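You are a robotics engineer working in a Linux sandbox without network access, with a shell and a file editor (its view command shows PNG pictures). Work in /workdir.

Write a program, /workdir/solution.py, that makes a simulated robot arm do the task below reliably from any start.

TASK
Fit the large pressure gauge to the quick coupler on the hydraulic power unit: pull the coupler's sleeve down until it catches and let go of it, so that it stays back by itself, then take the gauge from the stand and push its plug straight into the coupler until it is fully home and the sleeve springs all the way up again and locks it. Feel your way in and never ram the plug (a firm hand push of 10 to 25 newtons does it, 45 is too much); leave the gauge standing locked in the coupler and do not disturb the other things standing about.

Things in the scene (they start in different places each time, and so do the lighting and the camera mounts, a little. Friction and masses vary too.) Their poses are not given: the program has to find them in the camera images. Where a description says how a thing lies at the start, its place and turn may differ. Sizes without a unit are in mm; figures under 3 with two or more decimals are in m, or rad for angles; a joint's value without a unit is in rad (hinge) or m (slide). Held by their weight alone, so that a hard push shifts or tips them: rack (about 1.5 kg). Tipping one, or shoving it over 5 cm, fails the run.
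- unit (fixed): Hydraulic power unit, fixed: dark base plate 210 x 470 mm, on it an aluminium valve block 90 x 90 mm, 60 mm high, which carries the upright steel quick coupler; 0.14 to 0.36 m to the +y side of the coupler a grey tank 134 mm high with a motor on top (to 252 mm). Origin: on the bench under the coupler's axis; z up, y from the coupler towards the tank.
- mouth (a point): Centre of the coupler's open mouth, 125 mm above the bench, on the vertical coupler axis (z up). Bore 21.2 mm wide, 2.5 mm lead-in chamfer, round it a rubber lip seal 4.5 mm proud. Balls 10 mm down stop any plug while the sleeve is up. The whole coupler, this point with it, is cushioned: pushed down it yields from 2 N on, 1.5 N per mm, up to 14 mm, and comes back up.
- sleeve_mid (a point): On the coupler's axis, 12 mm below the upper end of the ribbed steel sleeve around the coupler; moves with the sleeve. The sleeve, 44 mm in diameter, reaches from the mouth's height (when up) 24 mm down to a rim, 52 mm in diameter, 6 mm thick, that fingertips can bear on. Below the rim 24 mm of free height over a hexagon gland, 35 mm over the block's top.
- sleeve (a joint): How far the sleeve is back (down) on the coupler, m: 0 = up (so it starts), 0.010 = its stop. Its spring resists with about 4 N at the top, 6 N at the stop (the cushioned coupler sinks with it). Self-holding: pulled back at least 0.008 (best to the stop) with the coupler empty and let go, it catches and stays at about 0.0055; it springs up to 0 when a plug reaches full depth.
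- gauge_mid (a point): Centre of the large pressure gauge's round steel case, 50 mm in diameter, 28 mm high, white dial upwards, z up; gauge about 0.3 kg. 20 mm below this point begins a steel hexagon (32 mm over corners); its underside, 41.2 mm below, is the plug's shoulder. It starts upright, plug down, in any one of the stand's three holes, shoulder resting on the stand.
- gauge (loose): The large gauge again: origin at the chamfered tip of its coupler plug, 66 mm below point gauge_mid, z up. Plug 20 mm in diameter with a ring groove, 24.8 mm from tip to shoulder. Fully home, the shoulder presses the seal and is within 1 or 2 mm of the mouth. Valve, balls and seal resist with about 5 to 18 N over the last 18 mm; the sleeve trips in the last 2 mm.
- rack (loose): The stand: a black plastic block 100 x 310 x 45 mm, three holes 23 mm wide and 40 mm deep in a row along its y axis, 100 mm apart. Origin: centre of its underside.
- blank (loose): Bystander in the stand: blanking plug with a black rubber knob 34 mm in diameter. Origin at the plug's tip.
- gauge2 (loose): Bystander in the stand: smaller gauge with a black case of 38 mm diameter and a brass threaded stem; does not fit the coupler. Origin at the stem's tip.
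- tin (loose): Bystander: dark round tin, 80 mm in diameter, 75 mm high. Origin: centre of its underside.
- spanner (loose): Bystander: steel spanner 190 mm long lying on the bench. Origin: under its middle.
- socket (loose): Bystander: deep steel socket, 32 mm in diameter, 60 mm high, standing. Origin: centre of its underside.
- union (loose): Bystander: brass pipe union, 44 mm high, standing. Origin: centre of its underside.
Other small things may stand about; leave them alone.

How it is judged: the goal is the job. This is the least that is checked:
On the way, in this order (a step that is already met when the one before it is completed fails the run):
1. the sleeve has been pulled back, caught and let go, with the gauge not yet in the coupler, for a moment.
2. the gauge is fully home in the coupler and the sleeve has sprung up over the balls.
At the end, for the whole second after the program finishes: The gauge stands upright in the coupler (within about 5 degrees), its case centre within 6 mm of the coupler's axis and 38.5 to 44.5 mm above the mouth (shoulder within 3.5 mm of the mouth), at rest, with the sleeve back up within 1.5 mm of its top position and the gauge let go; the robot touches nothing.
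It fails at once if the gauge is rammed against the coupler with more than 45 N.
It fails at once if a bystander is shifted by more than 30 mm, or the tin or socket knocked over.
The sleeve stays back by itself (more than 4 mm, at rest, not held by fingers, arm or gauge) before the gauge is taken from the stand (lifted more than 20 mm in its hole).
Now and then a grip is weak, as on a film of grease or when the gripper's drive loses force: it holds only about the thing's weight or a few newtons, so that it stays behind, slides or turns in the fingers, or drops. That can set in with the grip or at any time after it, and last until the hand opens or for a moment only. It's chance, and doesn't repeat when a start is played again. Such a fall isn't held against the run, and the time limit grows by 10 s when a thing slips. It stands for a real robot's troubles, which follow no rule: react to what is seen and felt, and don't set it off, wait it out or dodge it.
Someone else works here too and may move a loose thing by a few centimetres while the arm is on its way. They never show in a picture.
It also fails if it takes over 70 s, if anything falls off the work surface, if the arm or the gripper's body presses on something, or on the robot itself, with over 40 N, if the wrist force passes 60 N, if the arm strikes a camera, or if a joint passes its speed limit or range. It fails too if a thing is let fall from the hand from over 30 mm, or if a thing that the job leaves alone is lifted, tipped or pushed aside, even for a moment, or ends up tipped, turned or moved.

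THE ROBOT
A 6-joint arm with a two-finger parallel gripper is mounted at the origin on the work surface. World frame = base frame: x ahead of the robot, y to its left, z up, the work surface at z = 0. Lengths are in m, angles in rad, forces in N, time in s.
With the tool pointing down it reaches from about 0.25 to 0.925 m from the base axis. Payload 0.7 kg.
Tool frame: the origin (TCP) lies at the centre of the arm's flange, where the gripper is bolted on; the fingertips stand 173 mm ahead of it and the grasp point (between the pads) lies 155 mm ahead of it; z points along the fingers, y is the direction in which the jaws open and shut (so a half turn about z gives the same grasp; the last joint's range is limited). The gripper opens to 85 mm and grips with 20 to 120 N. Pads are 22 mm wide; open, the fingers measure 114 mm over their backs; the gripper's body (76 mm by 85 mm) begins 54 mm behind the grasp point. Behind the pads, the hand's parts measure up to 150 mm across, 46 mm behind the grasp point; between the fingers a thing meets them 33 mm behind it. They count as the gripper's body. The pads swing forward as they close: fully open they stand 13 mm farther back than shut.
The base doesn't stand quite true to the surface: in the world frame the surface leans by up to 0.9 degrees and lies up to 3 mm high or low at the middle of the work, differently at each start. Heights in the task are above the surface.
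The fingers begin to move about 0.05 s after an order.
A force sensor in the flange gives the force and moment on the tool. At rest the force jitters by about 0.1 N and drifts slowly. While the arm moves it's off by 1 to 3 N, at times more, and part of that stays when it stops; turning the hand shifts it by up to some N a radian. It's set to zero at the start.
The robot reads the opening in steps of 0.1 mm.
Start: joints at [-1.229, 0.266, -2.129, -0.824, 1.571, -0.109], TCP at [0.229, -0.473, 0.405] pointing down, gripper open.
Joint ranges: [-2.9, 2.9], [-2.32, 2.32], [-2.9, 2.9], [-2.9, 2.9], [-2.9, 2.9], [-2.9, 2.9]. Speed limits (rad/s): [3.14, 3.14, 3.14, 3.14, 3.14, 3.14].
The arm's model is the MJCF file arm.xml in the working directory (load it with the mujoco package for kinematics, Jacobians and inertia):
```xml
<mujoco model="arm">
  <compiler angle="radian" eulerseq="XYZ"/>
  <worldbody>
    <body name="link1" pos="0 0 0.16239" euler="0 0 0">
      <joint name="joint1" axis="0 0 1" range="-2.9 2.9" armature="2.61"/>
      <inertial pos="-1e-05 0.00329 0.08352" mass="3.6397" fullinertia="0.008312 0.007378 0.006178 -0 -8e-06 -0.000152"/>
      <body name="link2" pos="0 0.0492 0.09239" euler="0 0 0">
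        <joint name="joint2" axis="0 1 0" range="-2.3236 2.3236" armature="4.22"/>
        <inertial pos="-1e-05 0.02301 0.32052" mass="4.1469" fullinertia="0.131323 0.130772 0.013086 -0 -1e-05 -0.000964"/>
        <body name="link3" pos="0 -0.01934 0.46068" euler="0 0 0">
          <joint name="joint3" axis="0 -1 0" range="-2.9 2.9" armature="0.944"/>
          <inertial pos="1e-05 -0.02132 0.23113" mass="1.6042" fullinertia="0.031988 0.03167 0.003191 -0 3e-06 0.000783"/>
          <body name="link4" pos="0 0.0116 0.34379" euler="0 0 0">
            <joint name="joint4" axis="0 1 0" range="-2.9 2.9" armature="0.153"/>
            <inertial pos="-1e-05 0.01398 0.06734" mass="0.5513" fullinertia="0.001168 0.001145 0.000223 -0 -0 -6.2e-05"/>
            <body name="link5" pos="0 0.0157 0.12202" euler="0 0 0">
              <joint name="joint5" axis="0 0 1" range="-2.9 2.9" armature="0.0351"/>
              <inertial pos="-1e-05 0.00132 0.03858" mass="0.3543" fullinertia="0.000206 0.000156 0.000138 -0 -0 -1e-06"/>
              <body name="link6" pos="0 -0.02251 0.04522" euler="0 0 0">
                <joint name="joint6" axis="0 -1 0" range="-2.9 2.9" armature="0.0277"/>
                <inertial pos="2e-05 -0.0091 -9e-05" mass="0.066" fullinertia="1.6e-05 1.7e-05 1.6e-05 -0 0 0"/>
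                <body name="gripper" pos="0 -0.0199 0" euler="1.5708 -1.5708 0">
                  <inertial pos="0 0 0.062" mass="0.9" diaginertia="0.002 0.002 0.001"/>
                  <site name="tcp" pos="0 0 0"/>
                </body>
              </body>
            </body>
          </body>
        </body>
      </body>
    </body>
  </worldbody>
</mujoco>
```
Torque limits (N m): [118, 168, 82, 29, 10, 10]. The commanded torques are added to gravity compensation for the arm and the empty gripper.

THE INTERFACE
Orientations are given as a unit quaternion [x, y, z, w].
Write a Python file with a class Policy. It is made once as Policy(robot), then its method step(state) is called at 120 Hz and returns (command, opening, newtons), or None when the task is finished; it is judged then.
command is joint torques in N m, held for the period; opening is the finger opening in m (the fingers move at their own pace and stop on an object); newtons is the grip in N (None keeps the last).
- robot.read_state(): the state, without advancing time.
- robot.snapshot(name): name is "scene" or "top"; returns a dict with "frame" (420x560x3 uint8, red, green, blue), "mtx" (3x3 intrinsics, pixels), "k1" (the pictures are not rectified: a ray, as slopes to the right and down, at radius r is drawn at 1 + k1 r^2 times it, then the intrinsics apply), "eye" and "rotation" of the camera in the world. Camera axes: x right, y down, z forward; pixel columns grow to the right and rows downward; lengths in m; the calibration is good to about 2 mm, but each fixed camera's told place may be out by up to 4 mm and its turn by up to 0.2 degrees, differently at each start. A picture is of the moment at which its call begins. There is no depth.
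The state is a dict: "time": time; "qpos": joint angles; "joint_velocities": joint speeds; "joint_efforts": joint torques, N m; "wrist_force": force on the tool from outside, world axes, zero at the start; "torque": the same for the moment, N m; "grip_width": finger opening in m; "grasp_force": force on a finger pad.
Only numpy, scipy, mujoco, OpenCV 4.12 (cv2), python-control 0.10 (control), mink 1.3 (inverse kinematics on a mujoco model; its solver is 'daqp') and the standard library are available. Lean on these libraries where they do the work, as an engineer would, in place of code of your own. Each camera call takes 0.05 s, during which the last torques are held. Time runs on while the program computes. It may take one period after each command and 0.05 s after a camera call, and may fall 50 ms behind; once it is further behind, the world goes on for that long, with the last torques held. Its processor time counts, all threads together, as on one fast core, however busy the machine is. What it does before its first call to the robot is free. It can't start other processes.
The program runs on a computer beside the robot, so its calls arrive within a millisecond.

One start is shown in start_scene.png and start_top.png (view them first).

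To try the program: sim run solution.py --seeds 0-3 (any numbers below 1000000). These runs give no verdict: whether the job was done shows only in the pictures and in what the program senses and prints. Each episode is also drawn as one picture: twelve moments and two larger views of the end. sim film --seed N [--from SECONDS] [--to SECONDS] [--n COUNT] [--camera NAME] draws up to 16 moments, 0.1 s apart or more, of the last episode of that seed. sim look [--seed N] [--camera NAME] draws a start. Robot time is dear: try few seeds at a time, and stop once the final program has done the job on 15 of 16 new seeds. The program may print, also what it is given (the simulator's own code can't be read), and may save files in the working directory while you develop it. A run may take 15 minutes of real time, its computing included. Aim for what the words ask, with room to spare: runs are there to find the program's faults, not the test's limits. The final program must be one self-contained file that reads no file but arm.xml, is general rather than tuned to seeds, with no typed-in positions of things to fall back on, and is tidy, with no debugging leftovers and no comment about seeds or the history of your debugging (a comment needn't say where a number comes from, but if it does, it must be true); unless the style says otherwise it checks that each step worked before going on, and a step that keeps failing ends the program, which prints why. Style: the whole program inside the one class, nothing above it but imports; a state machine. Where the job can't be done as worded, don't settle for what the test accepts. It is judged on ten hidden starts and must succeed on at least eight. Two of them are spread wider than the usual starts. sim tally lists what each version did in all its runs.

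```bash
cd /workdir; ls -la; cat arm.xml | head -5; sim --help; nproc
```

View /workdir/start_scene.png

View /workdir/start_top.png

```text
total 708
drwxr-xr-x  3 agent agent   4096 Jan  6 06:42 .
drwxr-xr-x 23 root  root    4096 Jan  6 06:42 ..
-rw-r--r--  1 agent agent   2065 Jan  1  1970 arm.xml
drwxr-xr-x  2 agent agent   4096 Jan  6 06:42 pics
-rw-r--r--  1 agent agent 387079 Jan  1  1970 start_scene.png
-rw-r--r--  1 agent agent 315593 Jan  1  1970 start_top.png
<mujoco model="arm">
  <compiler angle="radian" eulerseq="XYZ"/>
  <worldbody>
    <body name="link1" pos="0 0 0.16239" euler="0 0 0">
      <joint name="joint1" axis="0 0 1" range="-2.9 2.9" armature="2.61"/>
usage: sim [-h] {run,look,film,tally} ...

positional arguments:
  {run,look,film,tally}

options:
  -h, --help            show this help message and exit
4
```

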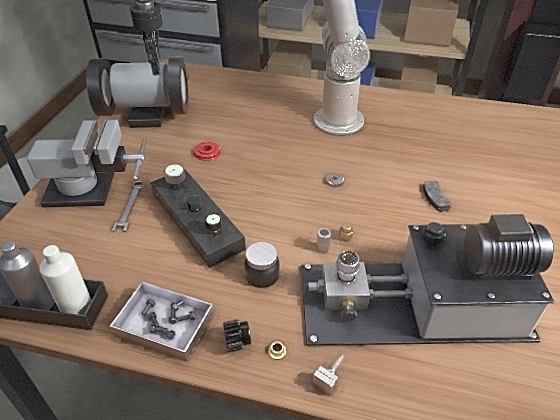

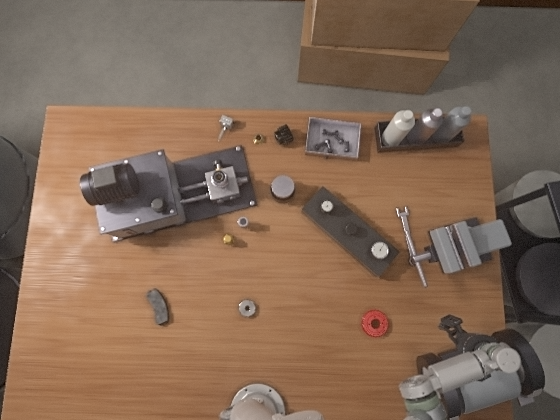

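```bash
cd /workdir; for c in run look film tally; do sim $c --help; done; ls pics; python -c "import mujoco,sys;print(mujoco.__version__,sys.version)"; python -c "import matplotlib"
```

```bash
cd /workdir; cat > cap.py <<'E'
import numpy as np, pickle, os, time
class Policy:
    def __init__(s, robot):
        s.r=robot
    def step(s, st):
        d={n:s.r.snapshot(n) for n in ("scene","top")}
        d2={n:s.r.snapshot(n) for n in ("scene","top")}
        os.makedirs("data",exist_ok=True)
        k=len(os.listdir("data"))
        pickle.dump((d,d2,st),open("data/%d.pkl"%time.time_ns(),"wb"))
        for n in d: print(n,{k:np.round(v,4).tolist() for k,v in d[n].items() if k!="frame"})
        print(st)
        return None
E
sim run cap.py --seeds 0-1; ls data pics
```

```text
usage: sim run [-h] [--seeds SEEDS] [--film] program

positional arguments:
  program

options:
  -h, --help     show this help message and exit
  --seeds SEEDS
  --film
usage: sim look [-h] [--seed SEED] [--camera CAMERA]

options:
  -h, --help       show this help message and exit
  --seed SEED
  --camera CAMERA
usage: sim film [-h] [--seed SEED] [--from START] [--to STOP] [--n N]
                [--camera CAMERA]

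options:
  -h, --help       show this help message and exit
  --seed SEED
  --from START
  --to STOP
  --n N
  --camera CAMERA
usage: sim tally [-h] [program]

positional arguments:
  program

options:
  -h, --help  show this help message and exit
3.10.0 3.13.15 (main, Aug  5 2026, 12:25:43) [GCC 15.3.0]
```

```text
seed 0: ran (1.5 s)
  peaks (forces smoothed over 0.04 s; joint_speed as a share of its limit): {'wrist_N': 0.02, 'joint_speed': 0.0}
  printed:
    scene {'mtx': [[508.0224, 0.0, 279.4027], [0.0, 508.0224, 208.7066], [0.0, 0.0, 1.0]], 'k1': 0.0389, 'eye': [1.3651, 0.1632, 0.9426], 'rotation': [0.5529, 0.7409, -0.3009, -0.234]}
    top {'mtx': [[394.6074, 0.0, 280.642], [0.0, 394.6074, 210.8219], [0.0, 0.0, 1.0]], 'k1': -0.0132, 'eye': [0.3396, -0.0833, 1.22], 'rotation': [-0.7014, 0.7059, -0.0678, 0.0719]}
    {'time': 0.0, 'qpos': array([-1.2291198 ,  0.26618678, -2.12902437, -0.82311583,  1.57080078,
           -0.10915724]), 'joint_velocities': array([ 9.24015883e-04, -5.34251096e-04, -1.86629742e-03, -7.75418722e-04,
           -1.53900637e-03, -6.11680890e-05]), 'joint_efforts': array([-5.51545887e-02, -1.65365397e+01,  9.22899889e+00, -2.54441723e+00,
           -5.55468292e-03,  7.88879226e-03]), 'wrist_force': array([0., 0., 0.]), 'torque': array([-3.54737009e-05, -4.99126304e-04,  3.01926692e-04]), 'grasp_force': 0.0, 'grip_width': 0.08544}
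seed 1: ran (1.5 s)
  peaks (forces smoothed over 0.04 s; joint_speed as a share of its limit): {'wrist_N': 0.03, 'joint_speed': 0.0}
  printed:
    scene {'mtx': [[508.0224, 0.0, 279.4027], [0.0, 508.0224, 208.7066], [0.0, 0.0, 1.0]], 'k1': 0.0389, 'eye': [1.3784, 0.1475, 0.8928], 'rotation': [0.5633, 0.7256, -0.3097, -0.2455]}
    top {'mtx': [[394.6074, 0.0, 280.642], [0.0, 394.6074, 210.8219], [0.0, 0.0, 1.0]], 'k1': -0.0132, 'eye': [0.3388, -0.0626, 1.2433], 'rotation': [-0.6888, 0.7185, -0.0675, 0.0685]}
    {'time': 0.0, 'qpos': array([-1.22910181,  0.26621446, -2.12906003, -0.82314347,  1.57080276,
           -0.10908658]), 'joint_velocities': array([-3.46984255e-04,  3.61690662e-04, -1.59566488e-03, -8.79746854e-05,
            1.99730204e-03,  1.54286781e-03]), 'joint_efforts': array([  0.21284132, -16.65203342,   9.20197662,  -2.53727582,
             0.02895905,   0.0185231 ]), 'wrist_force': array([0., 0., 0.]), 'torque': array([0.00578516, 0.00385655, 0.00217991]), 'grasp_force': 0.0, 'grip_width': 0.08544}
2 run
data:
1799217765550400575.pkl
1799217765563991565.pkl

pics:
```

```bash
cd /workdir; sim run cap.py --seeds 2-11 | grep -E "seed|run"; ls pics; cat > mont.py <<'E'
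import pickle,glob,cv2,numpy as np
fs=sorted(glob.glob("data/*.pkl"))
D=[pickle.load(open(f,"rb"))[0] for f in fs]
for n in ("top","scene"):
    ims=[d[n]["frame"][...,::-1] for d in D[:12]]
    cv2.imwrite(f"m_{n}.png",np.vstack([np.hstack(ims[i:i+3]) for i in range(0,12,3)]))
E
python mont.py
```

View /workdir/m_top.png

View /workdir/m_scene.png

```text
seed 2: ran (1.5 s)
seed 3: ran (1.5 s)
seed 4: ran (1.5 s)
seed 5: ran (1.5 s)
seed 6: ran (1.5 s)
seed 7: ran (1.5 s)
seed 8: ran (1.5 s)
seed 9: ran (1.5 s)
seed 10: ran (1.5 s)
seed 11: ran (1.5 s)
10 run
```

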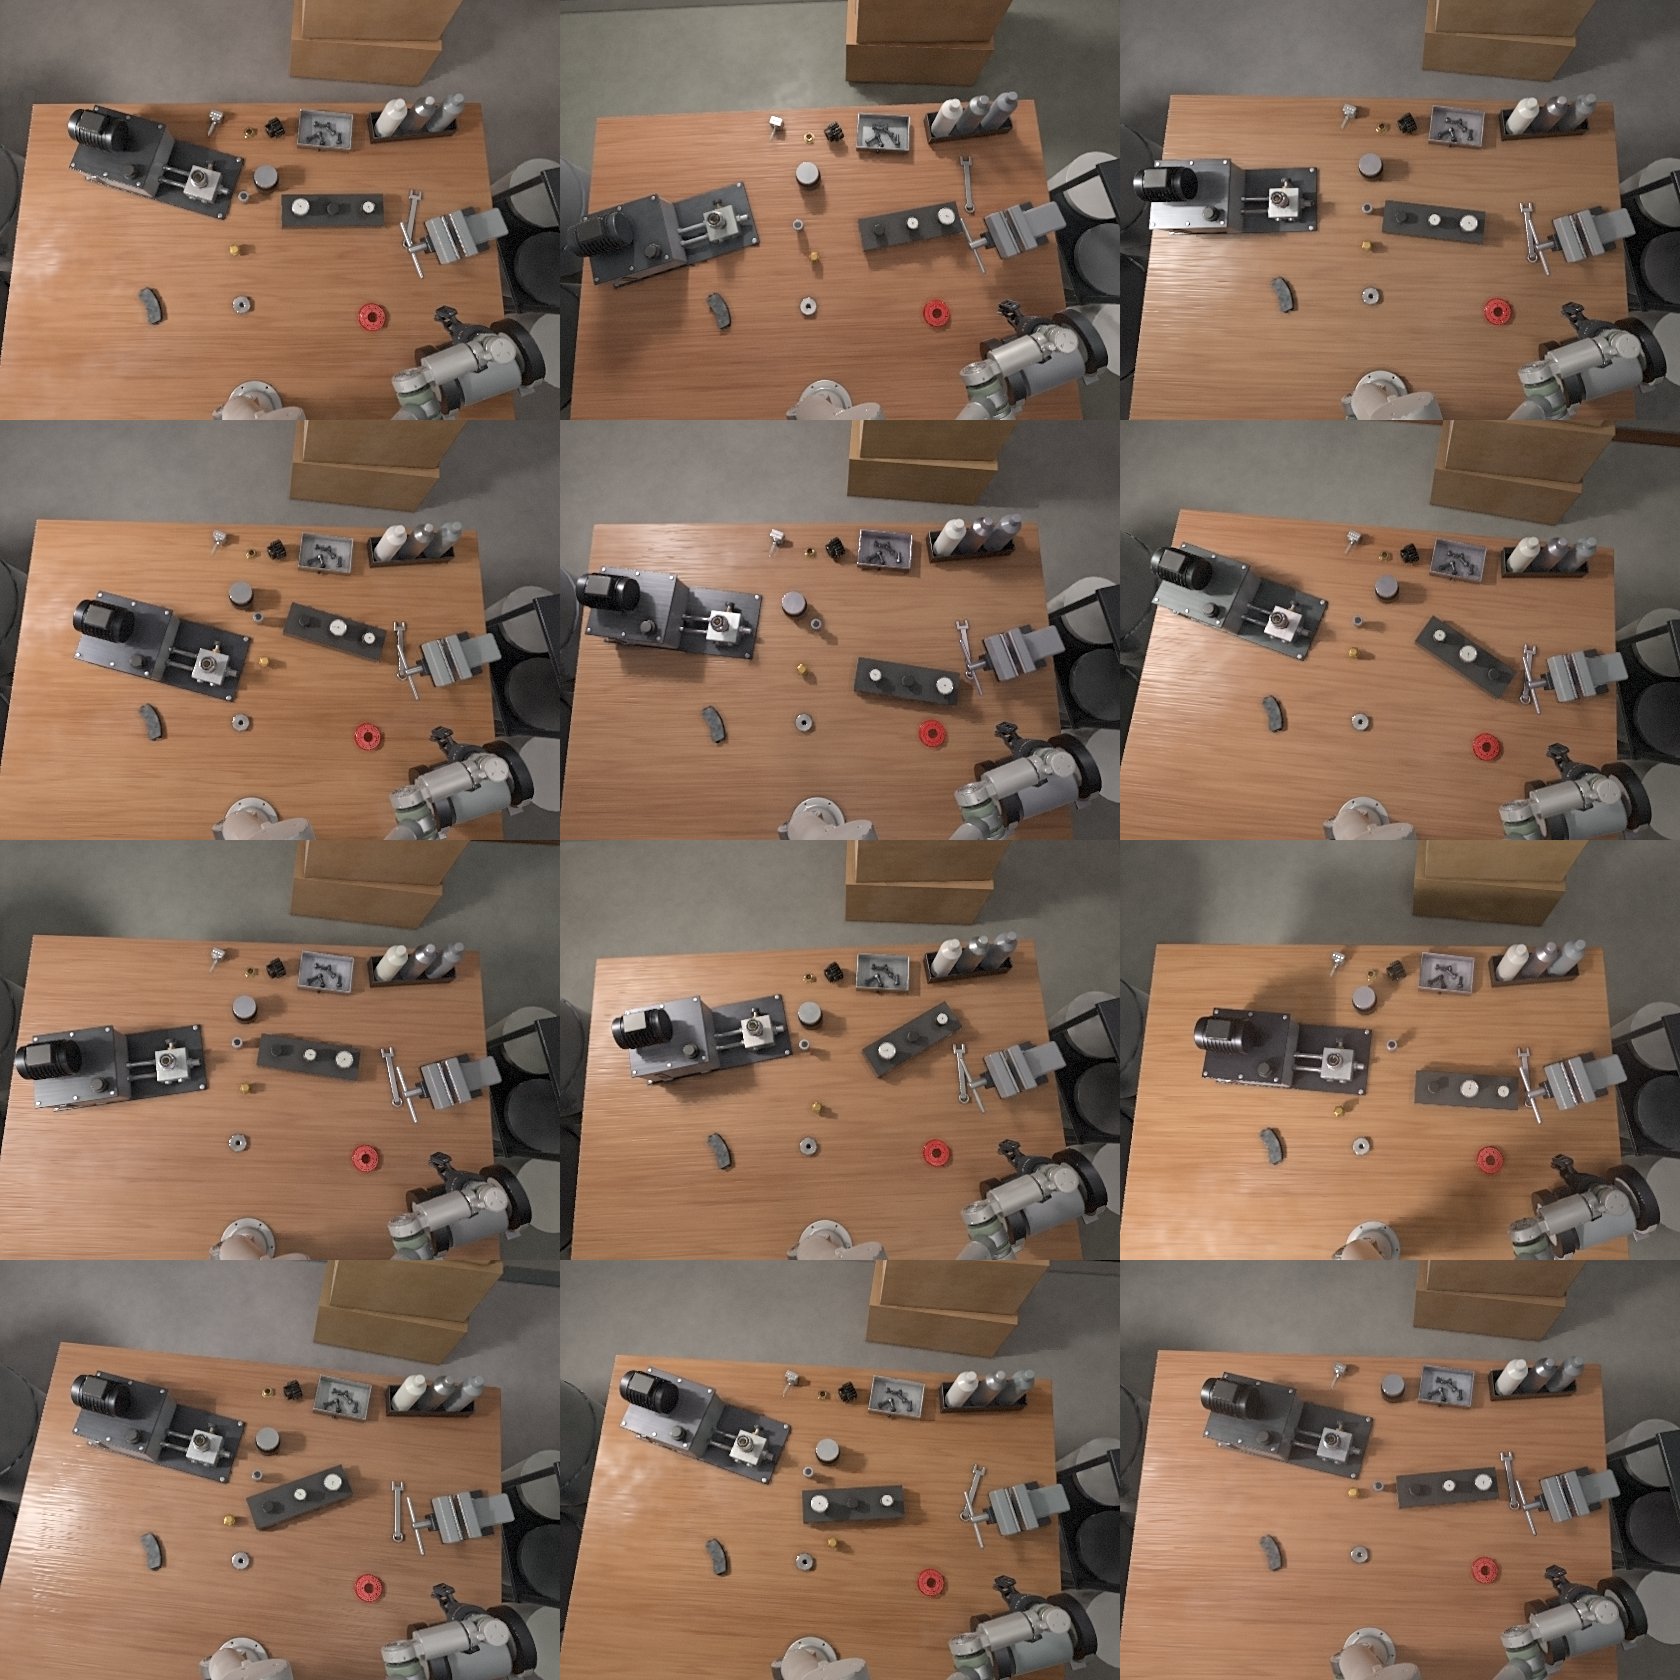

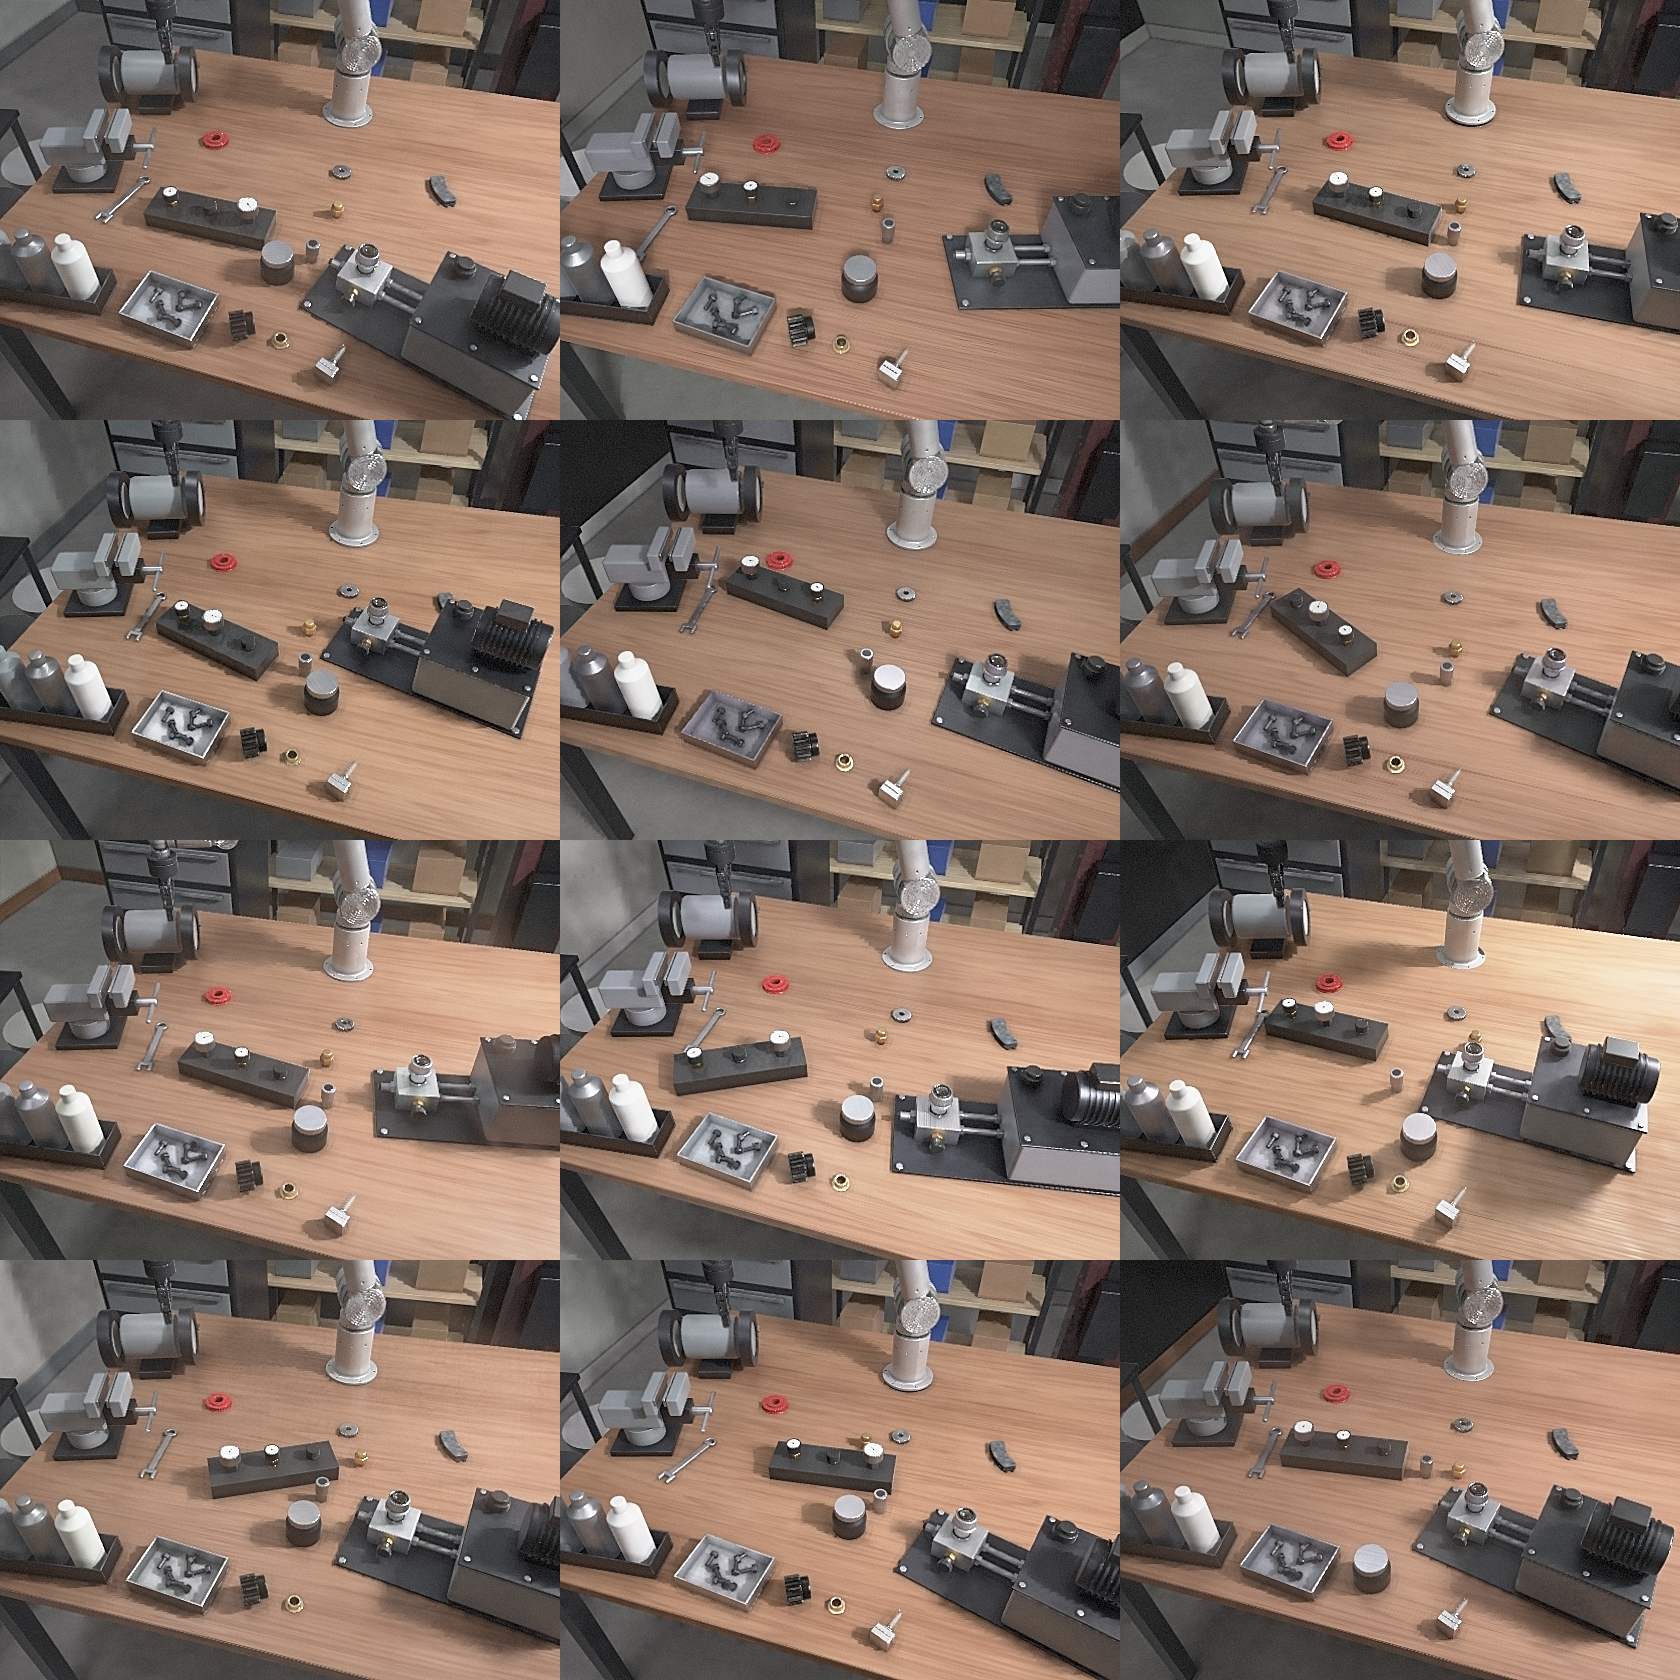

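```bash
cd /workdir; cat > vis.py <<'E'
import pickle,glob,cv2,numpy as np
from scipy.spatial.transform import Rotation as Rot
def load():
    return [pickle.load(open(f,"rb"))[0] for f in sorted(glob.glob("data/*.pkl"))]
def proj(s,P):
    c=(np.asarray(P)-s["eye"])@Rot.from_quat(s["rotation"]).as_matrix()
    u=c[...,:2]/c[...,2:]
    u=u*(1+s["k1"]*(u**2).sum(-1,keepdims=True))
    K=np.asarray(s["mtx"]);return u*K[[0,1],[0,1]]+K[:2,2]
def back(s,px,z):
    K=np.asarray(s["mtx"]);u=(np.array(px)-K[:2,2])/K[0,0];v=u.copy()
    for _ in range(5): v=u/(1+s["k1"]*(v@v))
    d=Rot.from_quat(s["rotation"]).as_matrix()@np.r_[v,1]
    return s["eye"]+d*(z-s["eye"][2])/d[2]
def ortho(s,c,z,half,res):
    a=np.arange(-half,half,res)
    Y,X=np.meshgrid(c[1]-a,c[0]-a)
    p=proj(s,np.dstack([X,Y,np.full_like(X,z)])).astype(np.float32)
    return cv2.remap(s["frame"],p[...,0],p[...,1],cv2.INTER_CUBIC)
E
cat > t.py <<'E'
from vis import *
D=load()
px=[(201,178),(713,219),(1282,197),(207,662),(720,621),(1281,616),(165,1059),(754,1027),(1333,1061),(202,1440),(743,1440),(1333,1439)]
rows=[]
for i,(d,p) in enumerate(zip(D,px)):
    c=back(d["top"],(p[0]%560,p[1]%420),.125);print(c)
    q=proj(d["scene"],c).astype(int);t=proj(d["top"],c).astype(int)
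    cr=lambda s,q:cv2.resize(s["frame"][q[1]-25:q[1]+45,q[0]-35:q[0]+35],(280,280),interpolation=cv2.INTER_CUBIC)
    rows.append(np.hstack([ortho(d["top"],c,.125,.07,.0005)[:280,:280],cr(d["scene"],q)]))
cv2.imwrite("m.png",np.vstack([np.hstack(rows[i:i+3]) for i in range(0,12,3)])[...,::-1])
E
python t.py
```

View /workdir/m.png

```text
[0.65737492 0.15162704 0.125     ]
[0.54878168 0.30338968 0.125     ]
[0.57205201 0.29545664 0.125     ]
[0.4657121 0.1313961 0.125    ]
[0.5834847 0.2711193 0.125    ]
[0.57454943 0.29753551 0.125     ]
[0.52420217 0.24338462 0.125     ]
[0.64982935 0.18117672 0.125     ]
[0.53497675 0.1152428  0.125     ]
[0.62223255 0.18348534 0.125     ]
[0.62878871 0.23846222 0.125     ]
[0.62962233 0.12178518 0.125     ]
```

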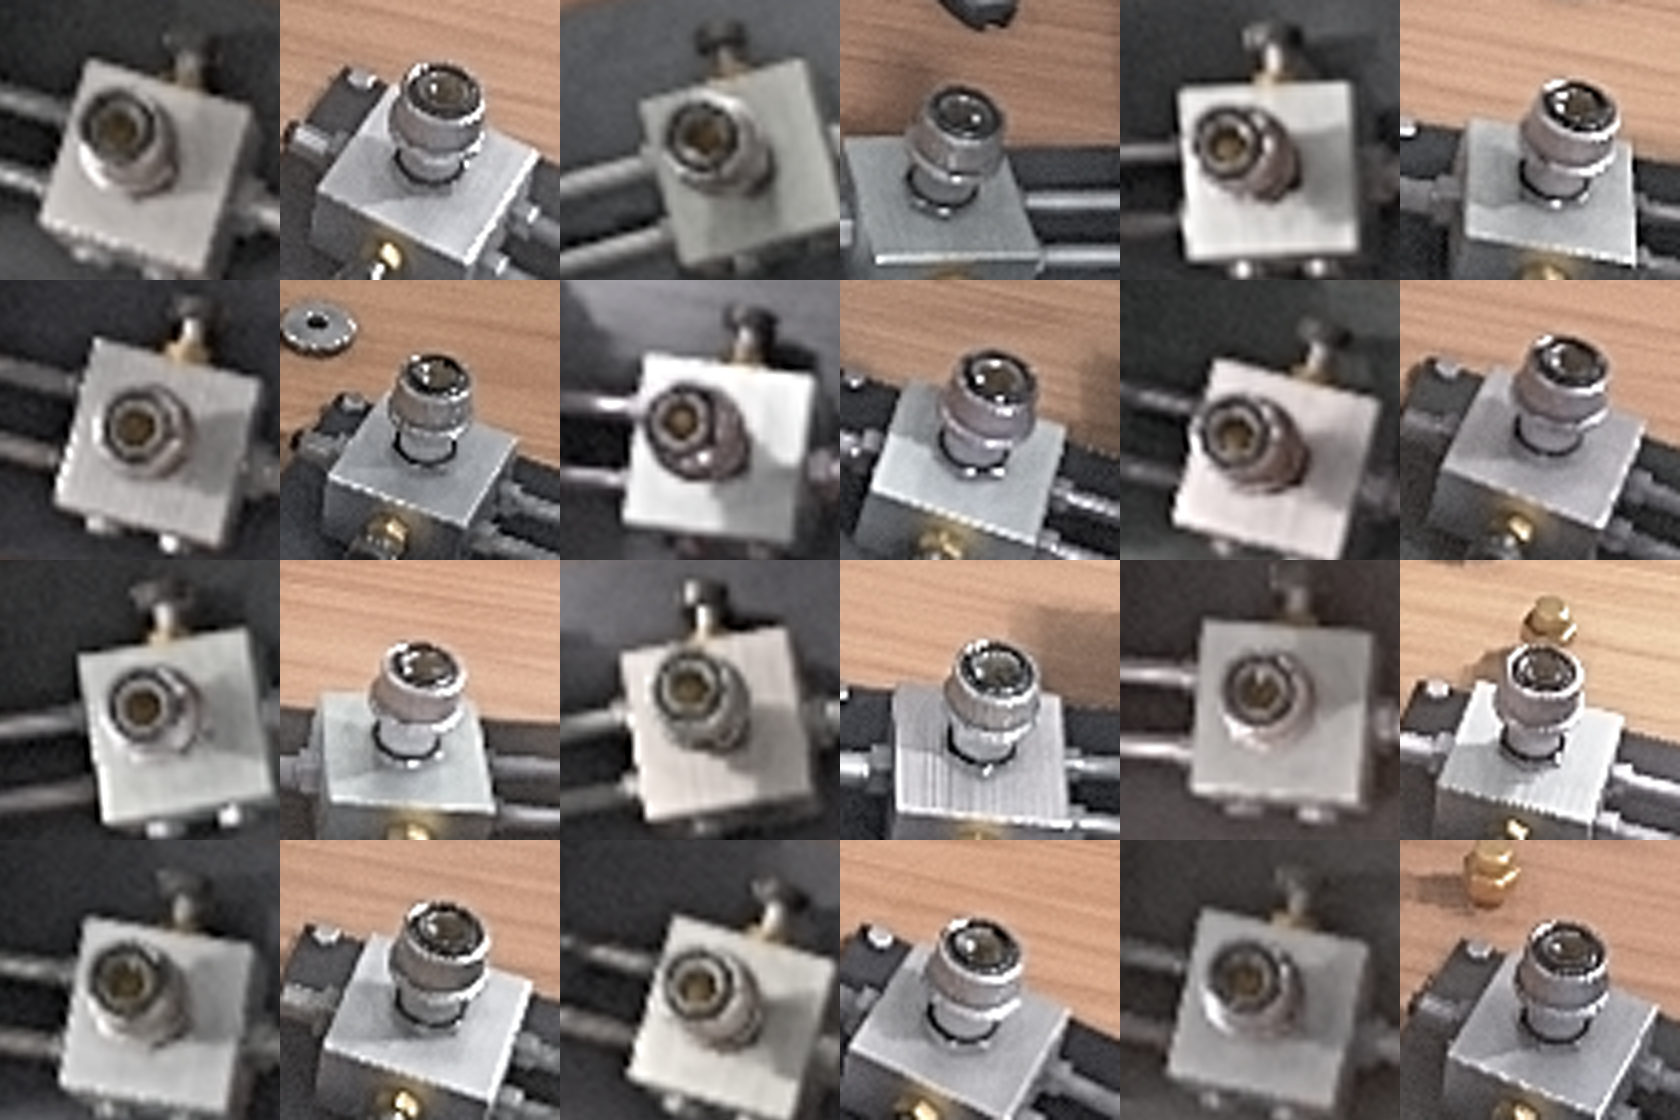

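```bash
cd /workdir; cat > ident.py <<'E'
import numpy as np, pickle, mujoco
class Policy:
    def __init__(s, robot):
        s.r=robot; s.m=mujoco.MjModel.from_xml_path("arm.xml"); s.d=mujoco.MjData(s.m); s.q0=None; s.log=[]
    def step(s, st):
        q,v,t=st["qpos"],st["joint_velocities"],st["time"]
        if s.q0 is None: s.q0=q.copy()
        def ref(t):
            u=np.clip(t/2,0,1);u=u**3*(10-15*u+6*u*u)
            r=s.q0+u*np.array([1.1,.1,.35,.25,0,0])
            if 2.5<t<6.5: r=r+.12*(1-np.cos(np.pi*(t-2.5)*np.array([.5,1,.5,1,1.5,1])))*np.array([1,-.4,1,1,1,3])
            if 7<t<11: r=r+.004*(1-np.cos(np.pi*(t-7)))
            return r
        h=1/120;r=ref(t);rv=(ref(t+h)-ref(t-h))/2/h;ra=(ref(t+h)-2*r+ref(t-h))/h/h
        s.d.qpos[:]=q;s.d.qvel[:]=v;mujoco.mj_forward(s.m,s.d)
        M=np.zeros((6,6));mujoco.mj_fullM(s.m,s.d,M) if False else None
        tau=np.zeros(6);mujoco.mj_mulM(s.m,s.d,tau,ra+700*(r-q)+40*(rv-v))
        op=.085 if t<7 or t>9.5 else 0.0
        s.log.append(dict(st,r=r,tau=tau))
        if t>11:
            pickle.dump(s.log,open("ident.pkl","wb"));return None
        return tau,op,40
E
sim run ident.py --seeds 0; cat > t.py <<'E'
import pickle,numpy as np,mujoco,matplotlib.pyplot as plt
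L=pickle.load(open("ident.pkl","rb"));g=lambda k:np.array([l[k] for l in L])
t,q,v,tau=g("time"),g("qpos"),g("joint_velocities"),g("tau")
from scipy.signal import savgol_filter as sg
a=sg(v,11,2,deriv=1,delta=1/120,axis=0)
m=mujoco.MjModel.from_xml_path("arm.xml");m.opt.gravity[:]=0;d=mujoco.MjData(m);res=[]
for i in range(len(t)):
    d.qpos[:]=q[i];d.qvel[:]=v[i];d.qacc[:]=a[i];mujoco.mj_inverse(m,d);res.append(tau[i]-d.qfrc_inverse)
res=np.array(res)
f,ax=plt.subplots(6,3,figsize=(18,14))
for j in range(6):
    ax[j,0].plot(v[:,j],res[:,j],'.',ms=2);ax[j,1].plot(t,(g("r")-q)[:,j])
ax[0,2].plot(t,g("wrist_force"));ax[1,2].plot(t,g("torque"));ax[2,2].plot(t,g("grip_width"));ax[3,2].plot(t,g("grasp_force"));ax[4,2].plot(np.diff(t));ax[5,2].plot(t,v)
plt.tight_layout();plt.savefig("m.png",dpi=90)
E
python t.py; ls pics
```

View /workdir/m.png

```text
seed 0: ran (12.31 s)
  peaks (forces smoothed over 0.04 s; joint_speed as a share of its limit): {'wrist_N': 0.94, 'joint_speed': 0.35}
seed 0 drawn, picture: /workdir/pics/film_13_0.png
1 run
film_13_0.png
```

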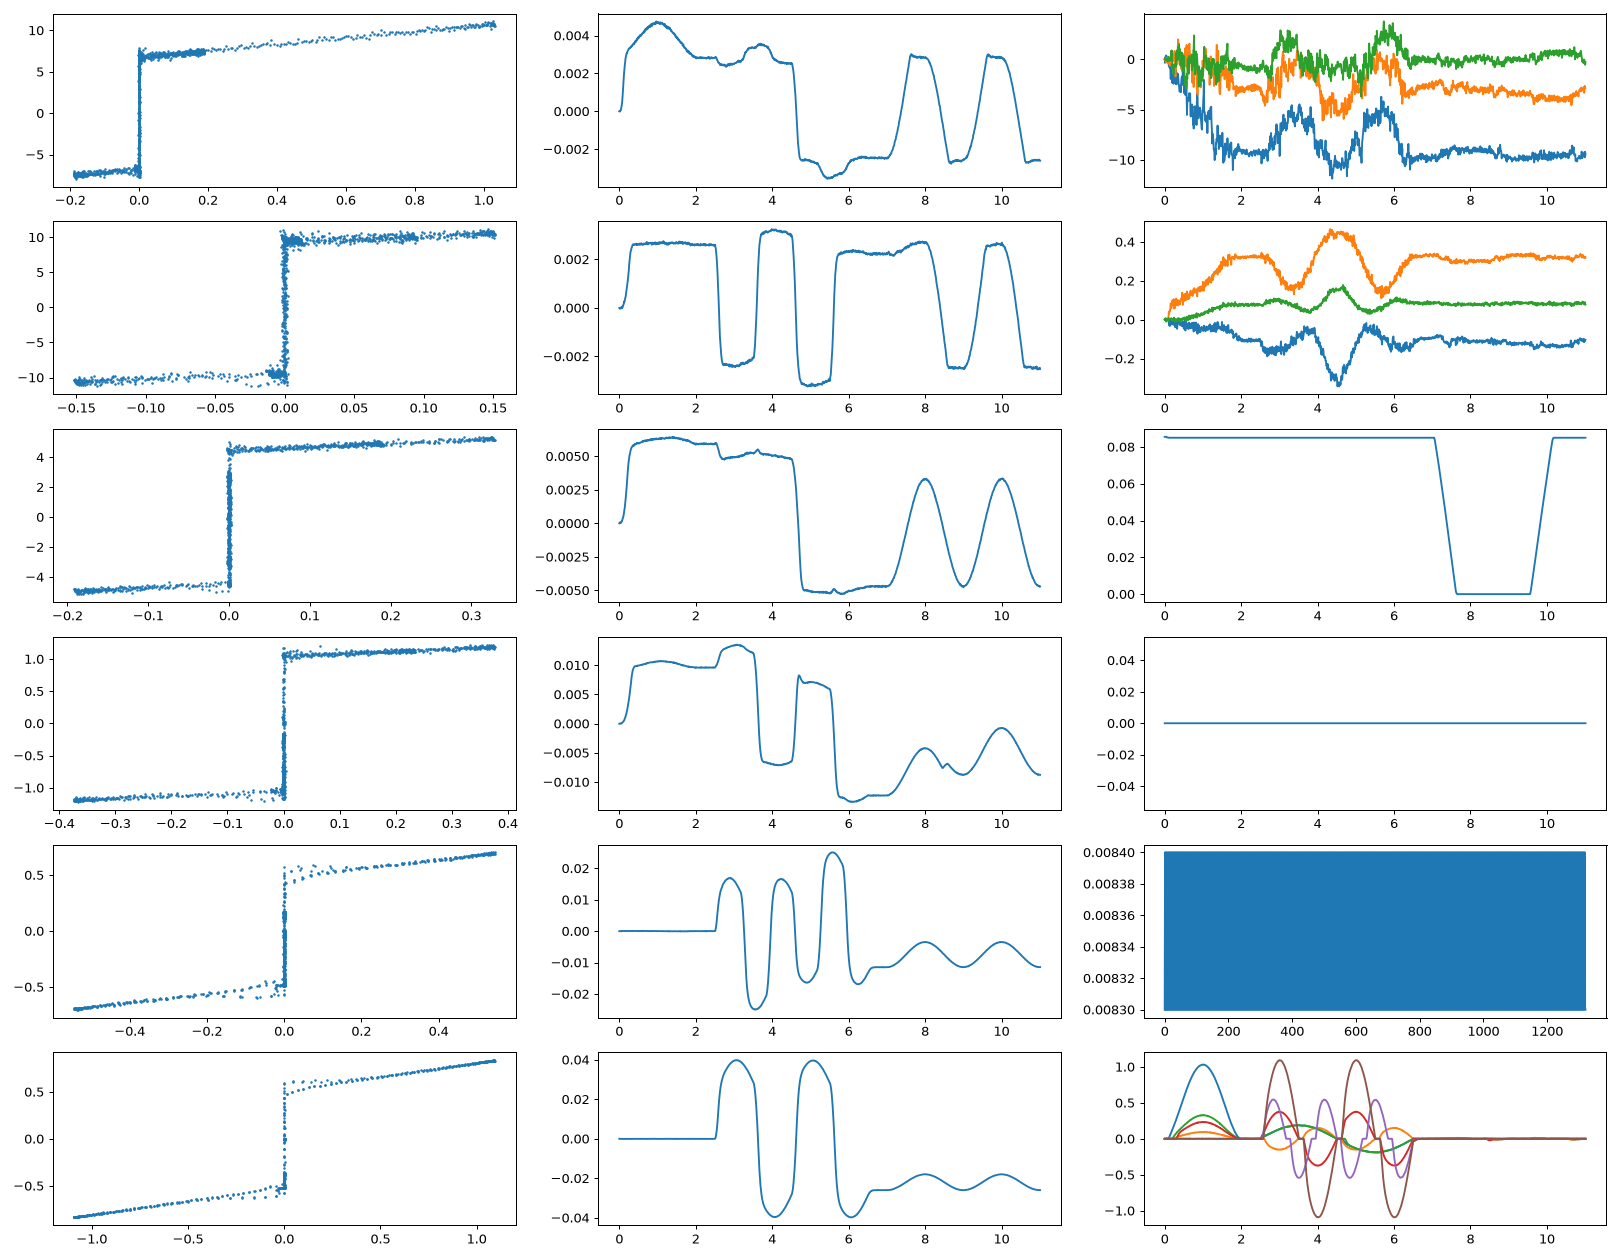

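```bash
cd /workdir; cat > t.py <<'E'
import pickle,numpy as np,mujoco
L=pickle.load(open("ident.pkl","rb"));g=lambda k:np.array([l[k] for l in L])
t,q,v,tau,ef=g("time"),g("qpos"),g("joint_velocities"),g("tau"),g("joint_efforts")
np.set_printoptions(precision=3,suppress=True,linewidth=150)
for j in range(6):
    y=np.diff(ef[:,j])[6:];x=np.diff(tau[:,j]);X=np.array([x[6-k:len(x)-k] for k in range(5)]).T
    print(j,np.linalg.lstsq(X,y,rcond=None)[0], "vnoise",v[800:835,j].std(),"qn",q[800:835,j].std()*1e3)
for j in range(3):
    y=np.diff(np.diff(q[:,j],2))[8:]
print(g("wrist_force")[800:835].std(0),g("wrist_force")[900:1000].std(0))
m=mujoco.MjModel.from_xml_path("arm.xml");d=mujoco.MjData(m);d.qpos[:]=q[0];mujoco.mj_forward(m,d);print(d.site_xmat[0].reshape(3,3))
print(g("grip_width")[840:925:4])
E
python t.py
```

View /workdir/pics/film_13_0.png

```text
0 [ 0.011  0.931  0.041  0.001 -0.017] vnoise 0.0009700259168075764 qn 0.022790031230822447
1 [ 0.019  0.946  0.024  0.002 -0.006] vnoise 0.0009296124492701463 qn 0.022756119096342065
2 [ 0.027  0.939  0.043 -0.025 -0.011] vnoise 0.0009675045008351914 qn 0.02240176671563921
3 [ 0.07   0.914  0.034 -0.077  0.015] vnoise 0.0007756548923469014 qn 0.020550942719449336
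4 [ 0.231  0.859 -0.195  0.058 -0.054] vnoise 0.0009856603283767053 qn 0.02229801146521106
5 [ 0.16   1.019 -0.225  0.072 -0.116] vnoise 0.0009941396851375472 qn 0.027549562827780656
[0.208 0.173 0.185] [0.186 0.294 0.27 ]
[[ 0.436 -0.9   -0.   ]
 [-0.9   -0.436  0.001]
 [-0.001 -0.    -1.   ]]
[0.085 0.085 0.084 0.079 0.075 0.07  0.066 0.061 0.056 0.051 0.046 0.041 0.036 0.03  0.025 0.02  0.014 0.009 0.004 0.    0.    0.   ]
```

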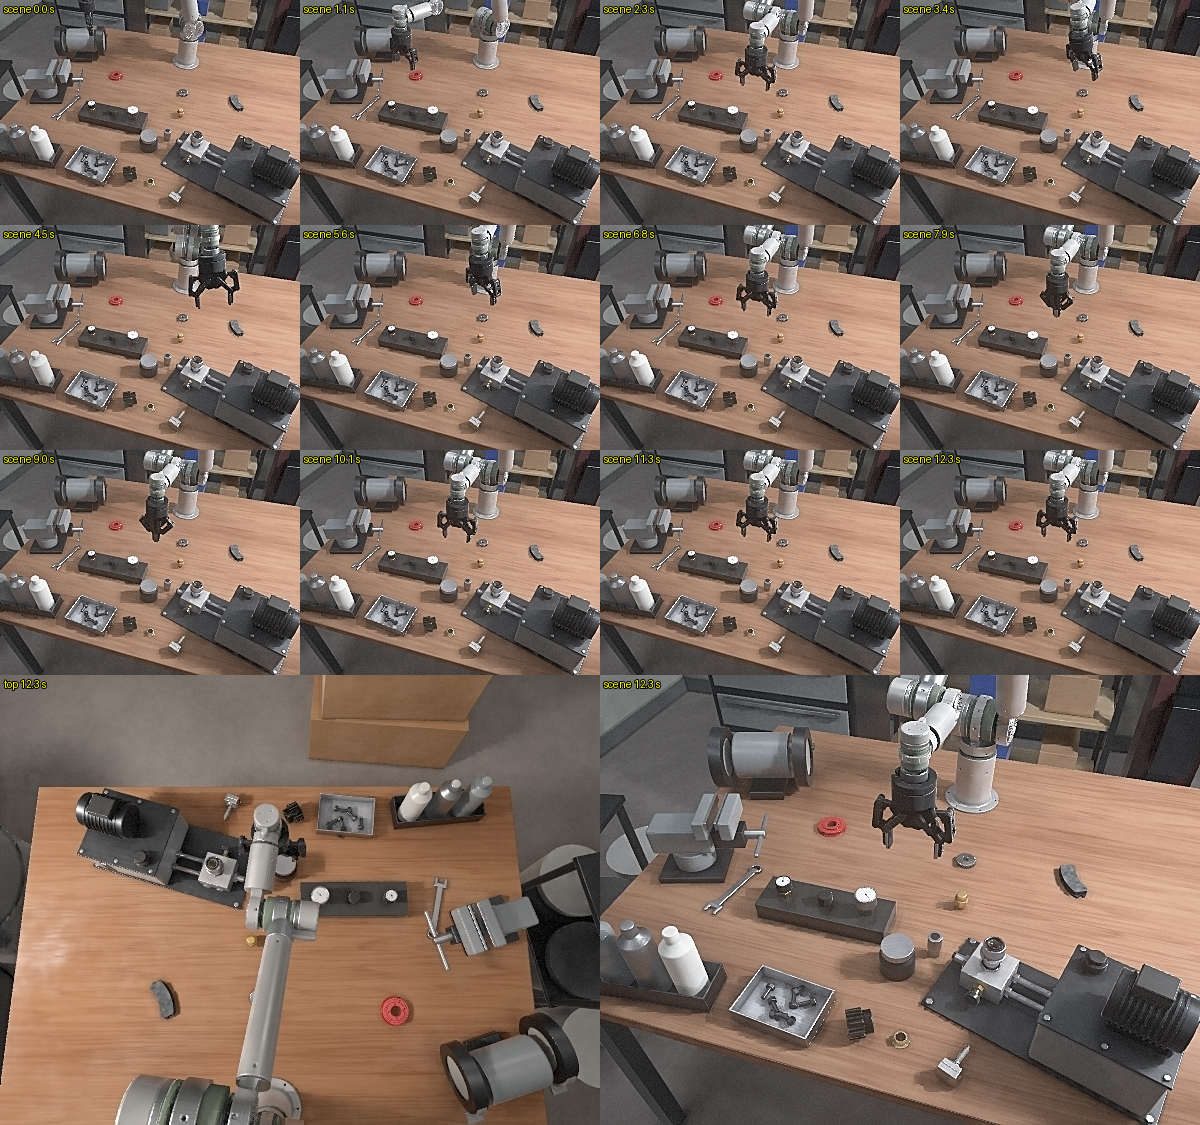

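```bash
cd /workdir; cat > t.py <<'E'
from vis import *
import time
D=load()
def plan(s,c,half,z,res):
    X,Y=np.meshgrid(c[0]+np.arange(-half[0],half[0]+res/2,res),c[1]+np.arange(-half[1],half[1]+res/2,res),indexing="ij")
    P=np.dstack([X,Y,np.full_like(X,z)]);p=proj(s,P).astype(np.float32)
    return cv2.remap(s["frame"],p[...,0],p[...,1],cv2.INTER_LINEAR,borderMode=cv2.BORDER_REPLICATE).astype(np.float32),P
def grid(h,res):
    a=np.arange(-round(h/res),round(h/res)+1)*res;return np.meshgrid(a,a,indexing="ij")
def white(im): return np.clip(2*im.min(2)-im.max(2),0,None)
def ncc(im,T):
    n=T.shape[0]//2
    return np.pad(cv2.matchTemplate(im,T.astype(np.float32),cv2.TM_CCOEFF_NORMED),n)
rows=[]
for d in D:
    t0=time.time()
    im,P=plan(d["top"],(.55,0),(.42,.7),.06,.003);W=white(im);u,v=grid(.066,.003);best=[]
    for a in np.radians(np.arange(0,90,6)):
        sq=np.maximum(abs(u*np.cos(a)+v*np.sin(a)),abs(v*np.cos(a)-u*np.sin(a)))
        T=np.clip((.045-sq)/.003+.5,0,1)*np.where(np.hypot(u,v)<.026,.5,1)
        best.append(ncc(W,T))
    B=np.max(best,0);i=np.unravel_index(B.argmax(),B.shape);c=P[i];sc=B[i];yaw=6*np.array(best)[:,i[0],i[1]].argmax()
    B[np.linalg.norm(P-c,axis=2)<.06]=0
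    out=[];pics=[]
    for n in("top","scene"):
        im,Q=plan(d[n],c,(.045,.045),.128,.0005);u,v=grid(.023,.0005);r=np.hypot(u,v)
        T=np.interp(r,[0,.007,.0105,.013,.017,.02,.023],[.2,.2,.6,0,0,1,1]) if n=="top" else np.interp(r,[0,.012,.014,.017,.02,.023],[.3,.3,0,0,1,1])
        T=np.where(r<.0225,T-T[r<.0225].mean(),0)
        S=cv2.filter2D(im.mean(2),-1,T/abs(T).sum());S[np.linalg.norm(Q-c,axis=2)>np.hypot(.068,.02)]=-99;i=np.unravel_index(S.argmax(),S.shape)
        out.append((np.round((Q[i]-c)[:2]*1e3,1),round(float(S[i]),1)));im=im.astype(np.uint8).copy();cv2.circle(im,(int(i[1]),int(i[0])),36,(0,255,0));pics.append(im)
    print(c.round(3),yaw,sc.round(2),"2nd",B.max().round(2),out,round(time.time()-t0,2))
    # dial
    Ss=[]
    u,v=grid(.036,.002);r=np.hypot(u,v);T=np.where(r<.022,1/(r<.022).sum(),0)-np.where((r>.026)&(r<.036),1/((r>.026)&(r<.036)).sum(),0)
    for n in("top","scene"):
        im,P=plan(d[n],(.55,0),(.42,.7),.1,.002);Ss.append(cv2.filter2D(white(im),-1,T))
    S=np.minimum(Ss[0],cv2.dilate(Ss[1],np.ones((13,13))));o=[]
    for k in range(3):
        i=np.unravel_index(S.argmax(),S.shape);o.append((P[i].round(3)[:2].tolist(),round(float(S[i]))));S[np.linalg.norm(P-P[i],axis=2)<.04]=0
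    print("    ",o)
    for n in("top","scene"): pics.append(plan(d[n],o[0][0],(.045,.045),.1,.0005)[0].astype(np.uint8))
    rows.append(np.hstack(pics))
cv2.imwrite("m.png",np.vstack([np.hstack(rows[i:i+2]) for i in range(0,12,2)])[...,::-1])
E
python t.py
```

View /workdir/m.png

```text
[0.661 0.164 0.06 ] 72 0.73 2nd 0.65 [(array([ 2.5, -1.5]), 37.3), (array([-12.5,  -2.5]), 43.7)] 0.11
     [([0.578, -0.134], 139), ([0.582, -0.33], 75), ([0.834, -0.39], 62)]
[ 0.805 -0.247  0.06 ] 84 0.68 2nd 0.65 [(array([ 14.5, -13.5]), 16.4), (array([18. ,  8.5]), 3.2)] 0.06
     [([0.534, -0.376], 138), ([0.524, -0.276], 77), ([0.626, -0.7], 61)]
[0.571 0.314 0.06 ] 0 0.79 2nd 0.66 [(array([-0.5, -3. ]), 39.3), (array([ 2.5, -0.5]), 53.3)] 0.06
     [([0.512, -0.248], 133), ([0.526, -0.148], 73), ([0.83, -0.392], 62)]
[0.463 0.134 0.06 ] 78 0.83 2nd 0.66 [(array([-1., -1.]), 32.1), (array([-3.5,  3. ]), 35.6)] 0.06
     [([0.58, -0.248], 138), ([0.554, -0.34], 81), ([0.836, -0.392], 62)]
[0.583 0.284 0.06 ] 84 0.71 2nd 0.65 [(array([-0.5, -4. ]), 32.2), (array([-4. , -6.5]), 28.6)] 0.06
     [([0.394, -0.368], 131), ([0.432, -0.174], 70), ([0.856, -0.406], 58)]
[0.568 0.311 0.06 ] 78 0.76 2nd 0.58 [(array([ 0. , -1.5]), 34.4), (array([-9. , -1.5]), 43.3)] 0.07
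     [([0.522, -0.258], 112), ([0.574, -0.17], 61), ([0.83, -0.388], 57)]
[0.52  0.242 0.06 ] 12 0.81 2nd 0.67 [(array([ 1. , -0.5]), 36.6), (array([10.5,  1. ]), 49.8)] 0.06
     [([0.544, -0.27], 116), ([0.56, -0.168], 65), ([0.832, -0.394], 59)]
[0.655 0.188 0.06 ] 6 0.72 2nd 0.62 [(array([ 1., -1.]), 33.3), (array([1., 1.]), 42.4)] 0.06
     [([0.568, -0.206], 128), ([0.664, -0.382], 69), ([0.692, 0.01], 63)]
[0.538 0.116 0.06 ] 84 0.76 2nd 0.62 [(array([1.5, 0. ]), 33.6), (array([4., 0.]), 52.5)] 0.06
     [([0.464, -0.274], 111), ([0.454, -0.376], 58), ([0.738, 0.024], 58)]
[0.622 0.191 0.06 ] 78 0.77 2nd 0.62 [(array([-0.5, -0.5]), 35.7), (array([-9.5,  3.5]), 50.2)] 0.06
     [([0.546, -0.206], 129), ([0.506, -0.112], 70), ([0.83, -0.39], 64)]
[0.625 0.239 0.06 ] 72 0.79 2nd 0.66 [(array([ 0.5, -0.5]), 35.9), (array([10.,  0.]), 50.0)] 0.06
     [([0.46, 0.002], 133), ([0.488, -0.194], 72), ([0.854, -0.404], 66)]
[0.628 0.131 0.06 ] 78 0.79 2nd 0.64 [(array([ 3. , -1.5]), 33.6), (array([4.5, 3.5]), 41.6)] 0.07
     [([0.52, -0.322], 129), ([0.512, -0.22], 73), ([0.858, -0.404], 59)]
```

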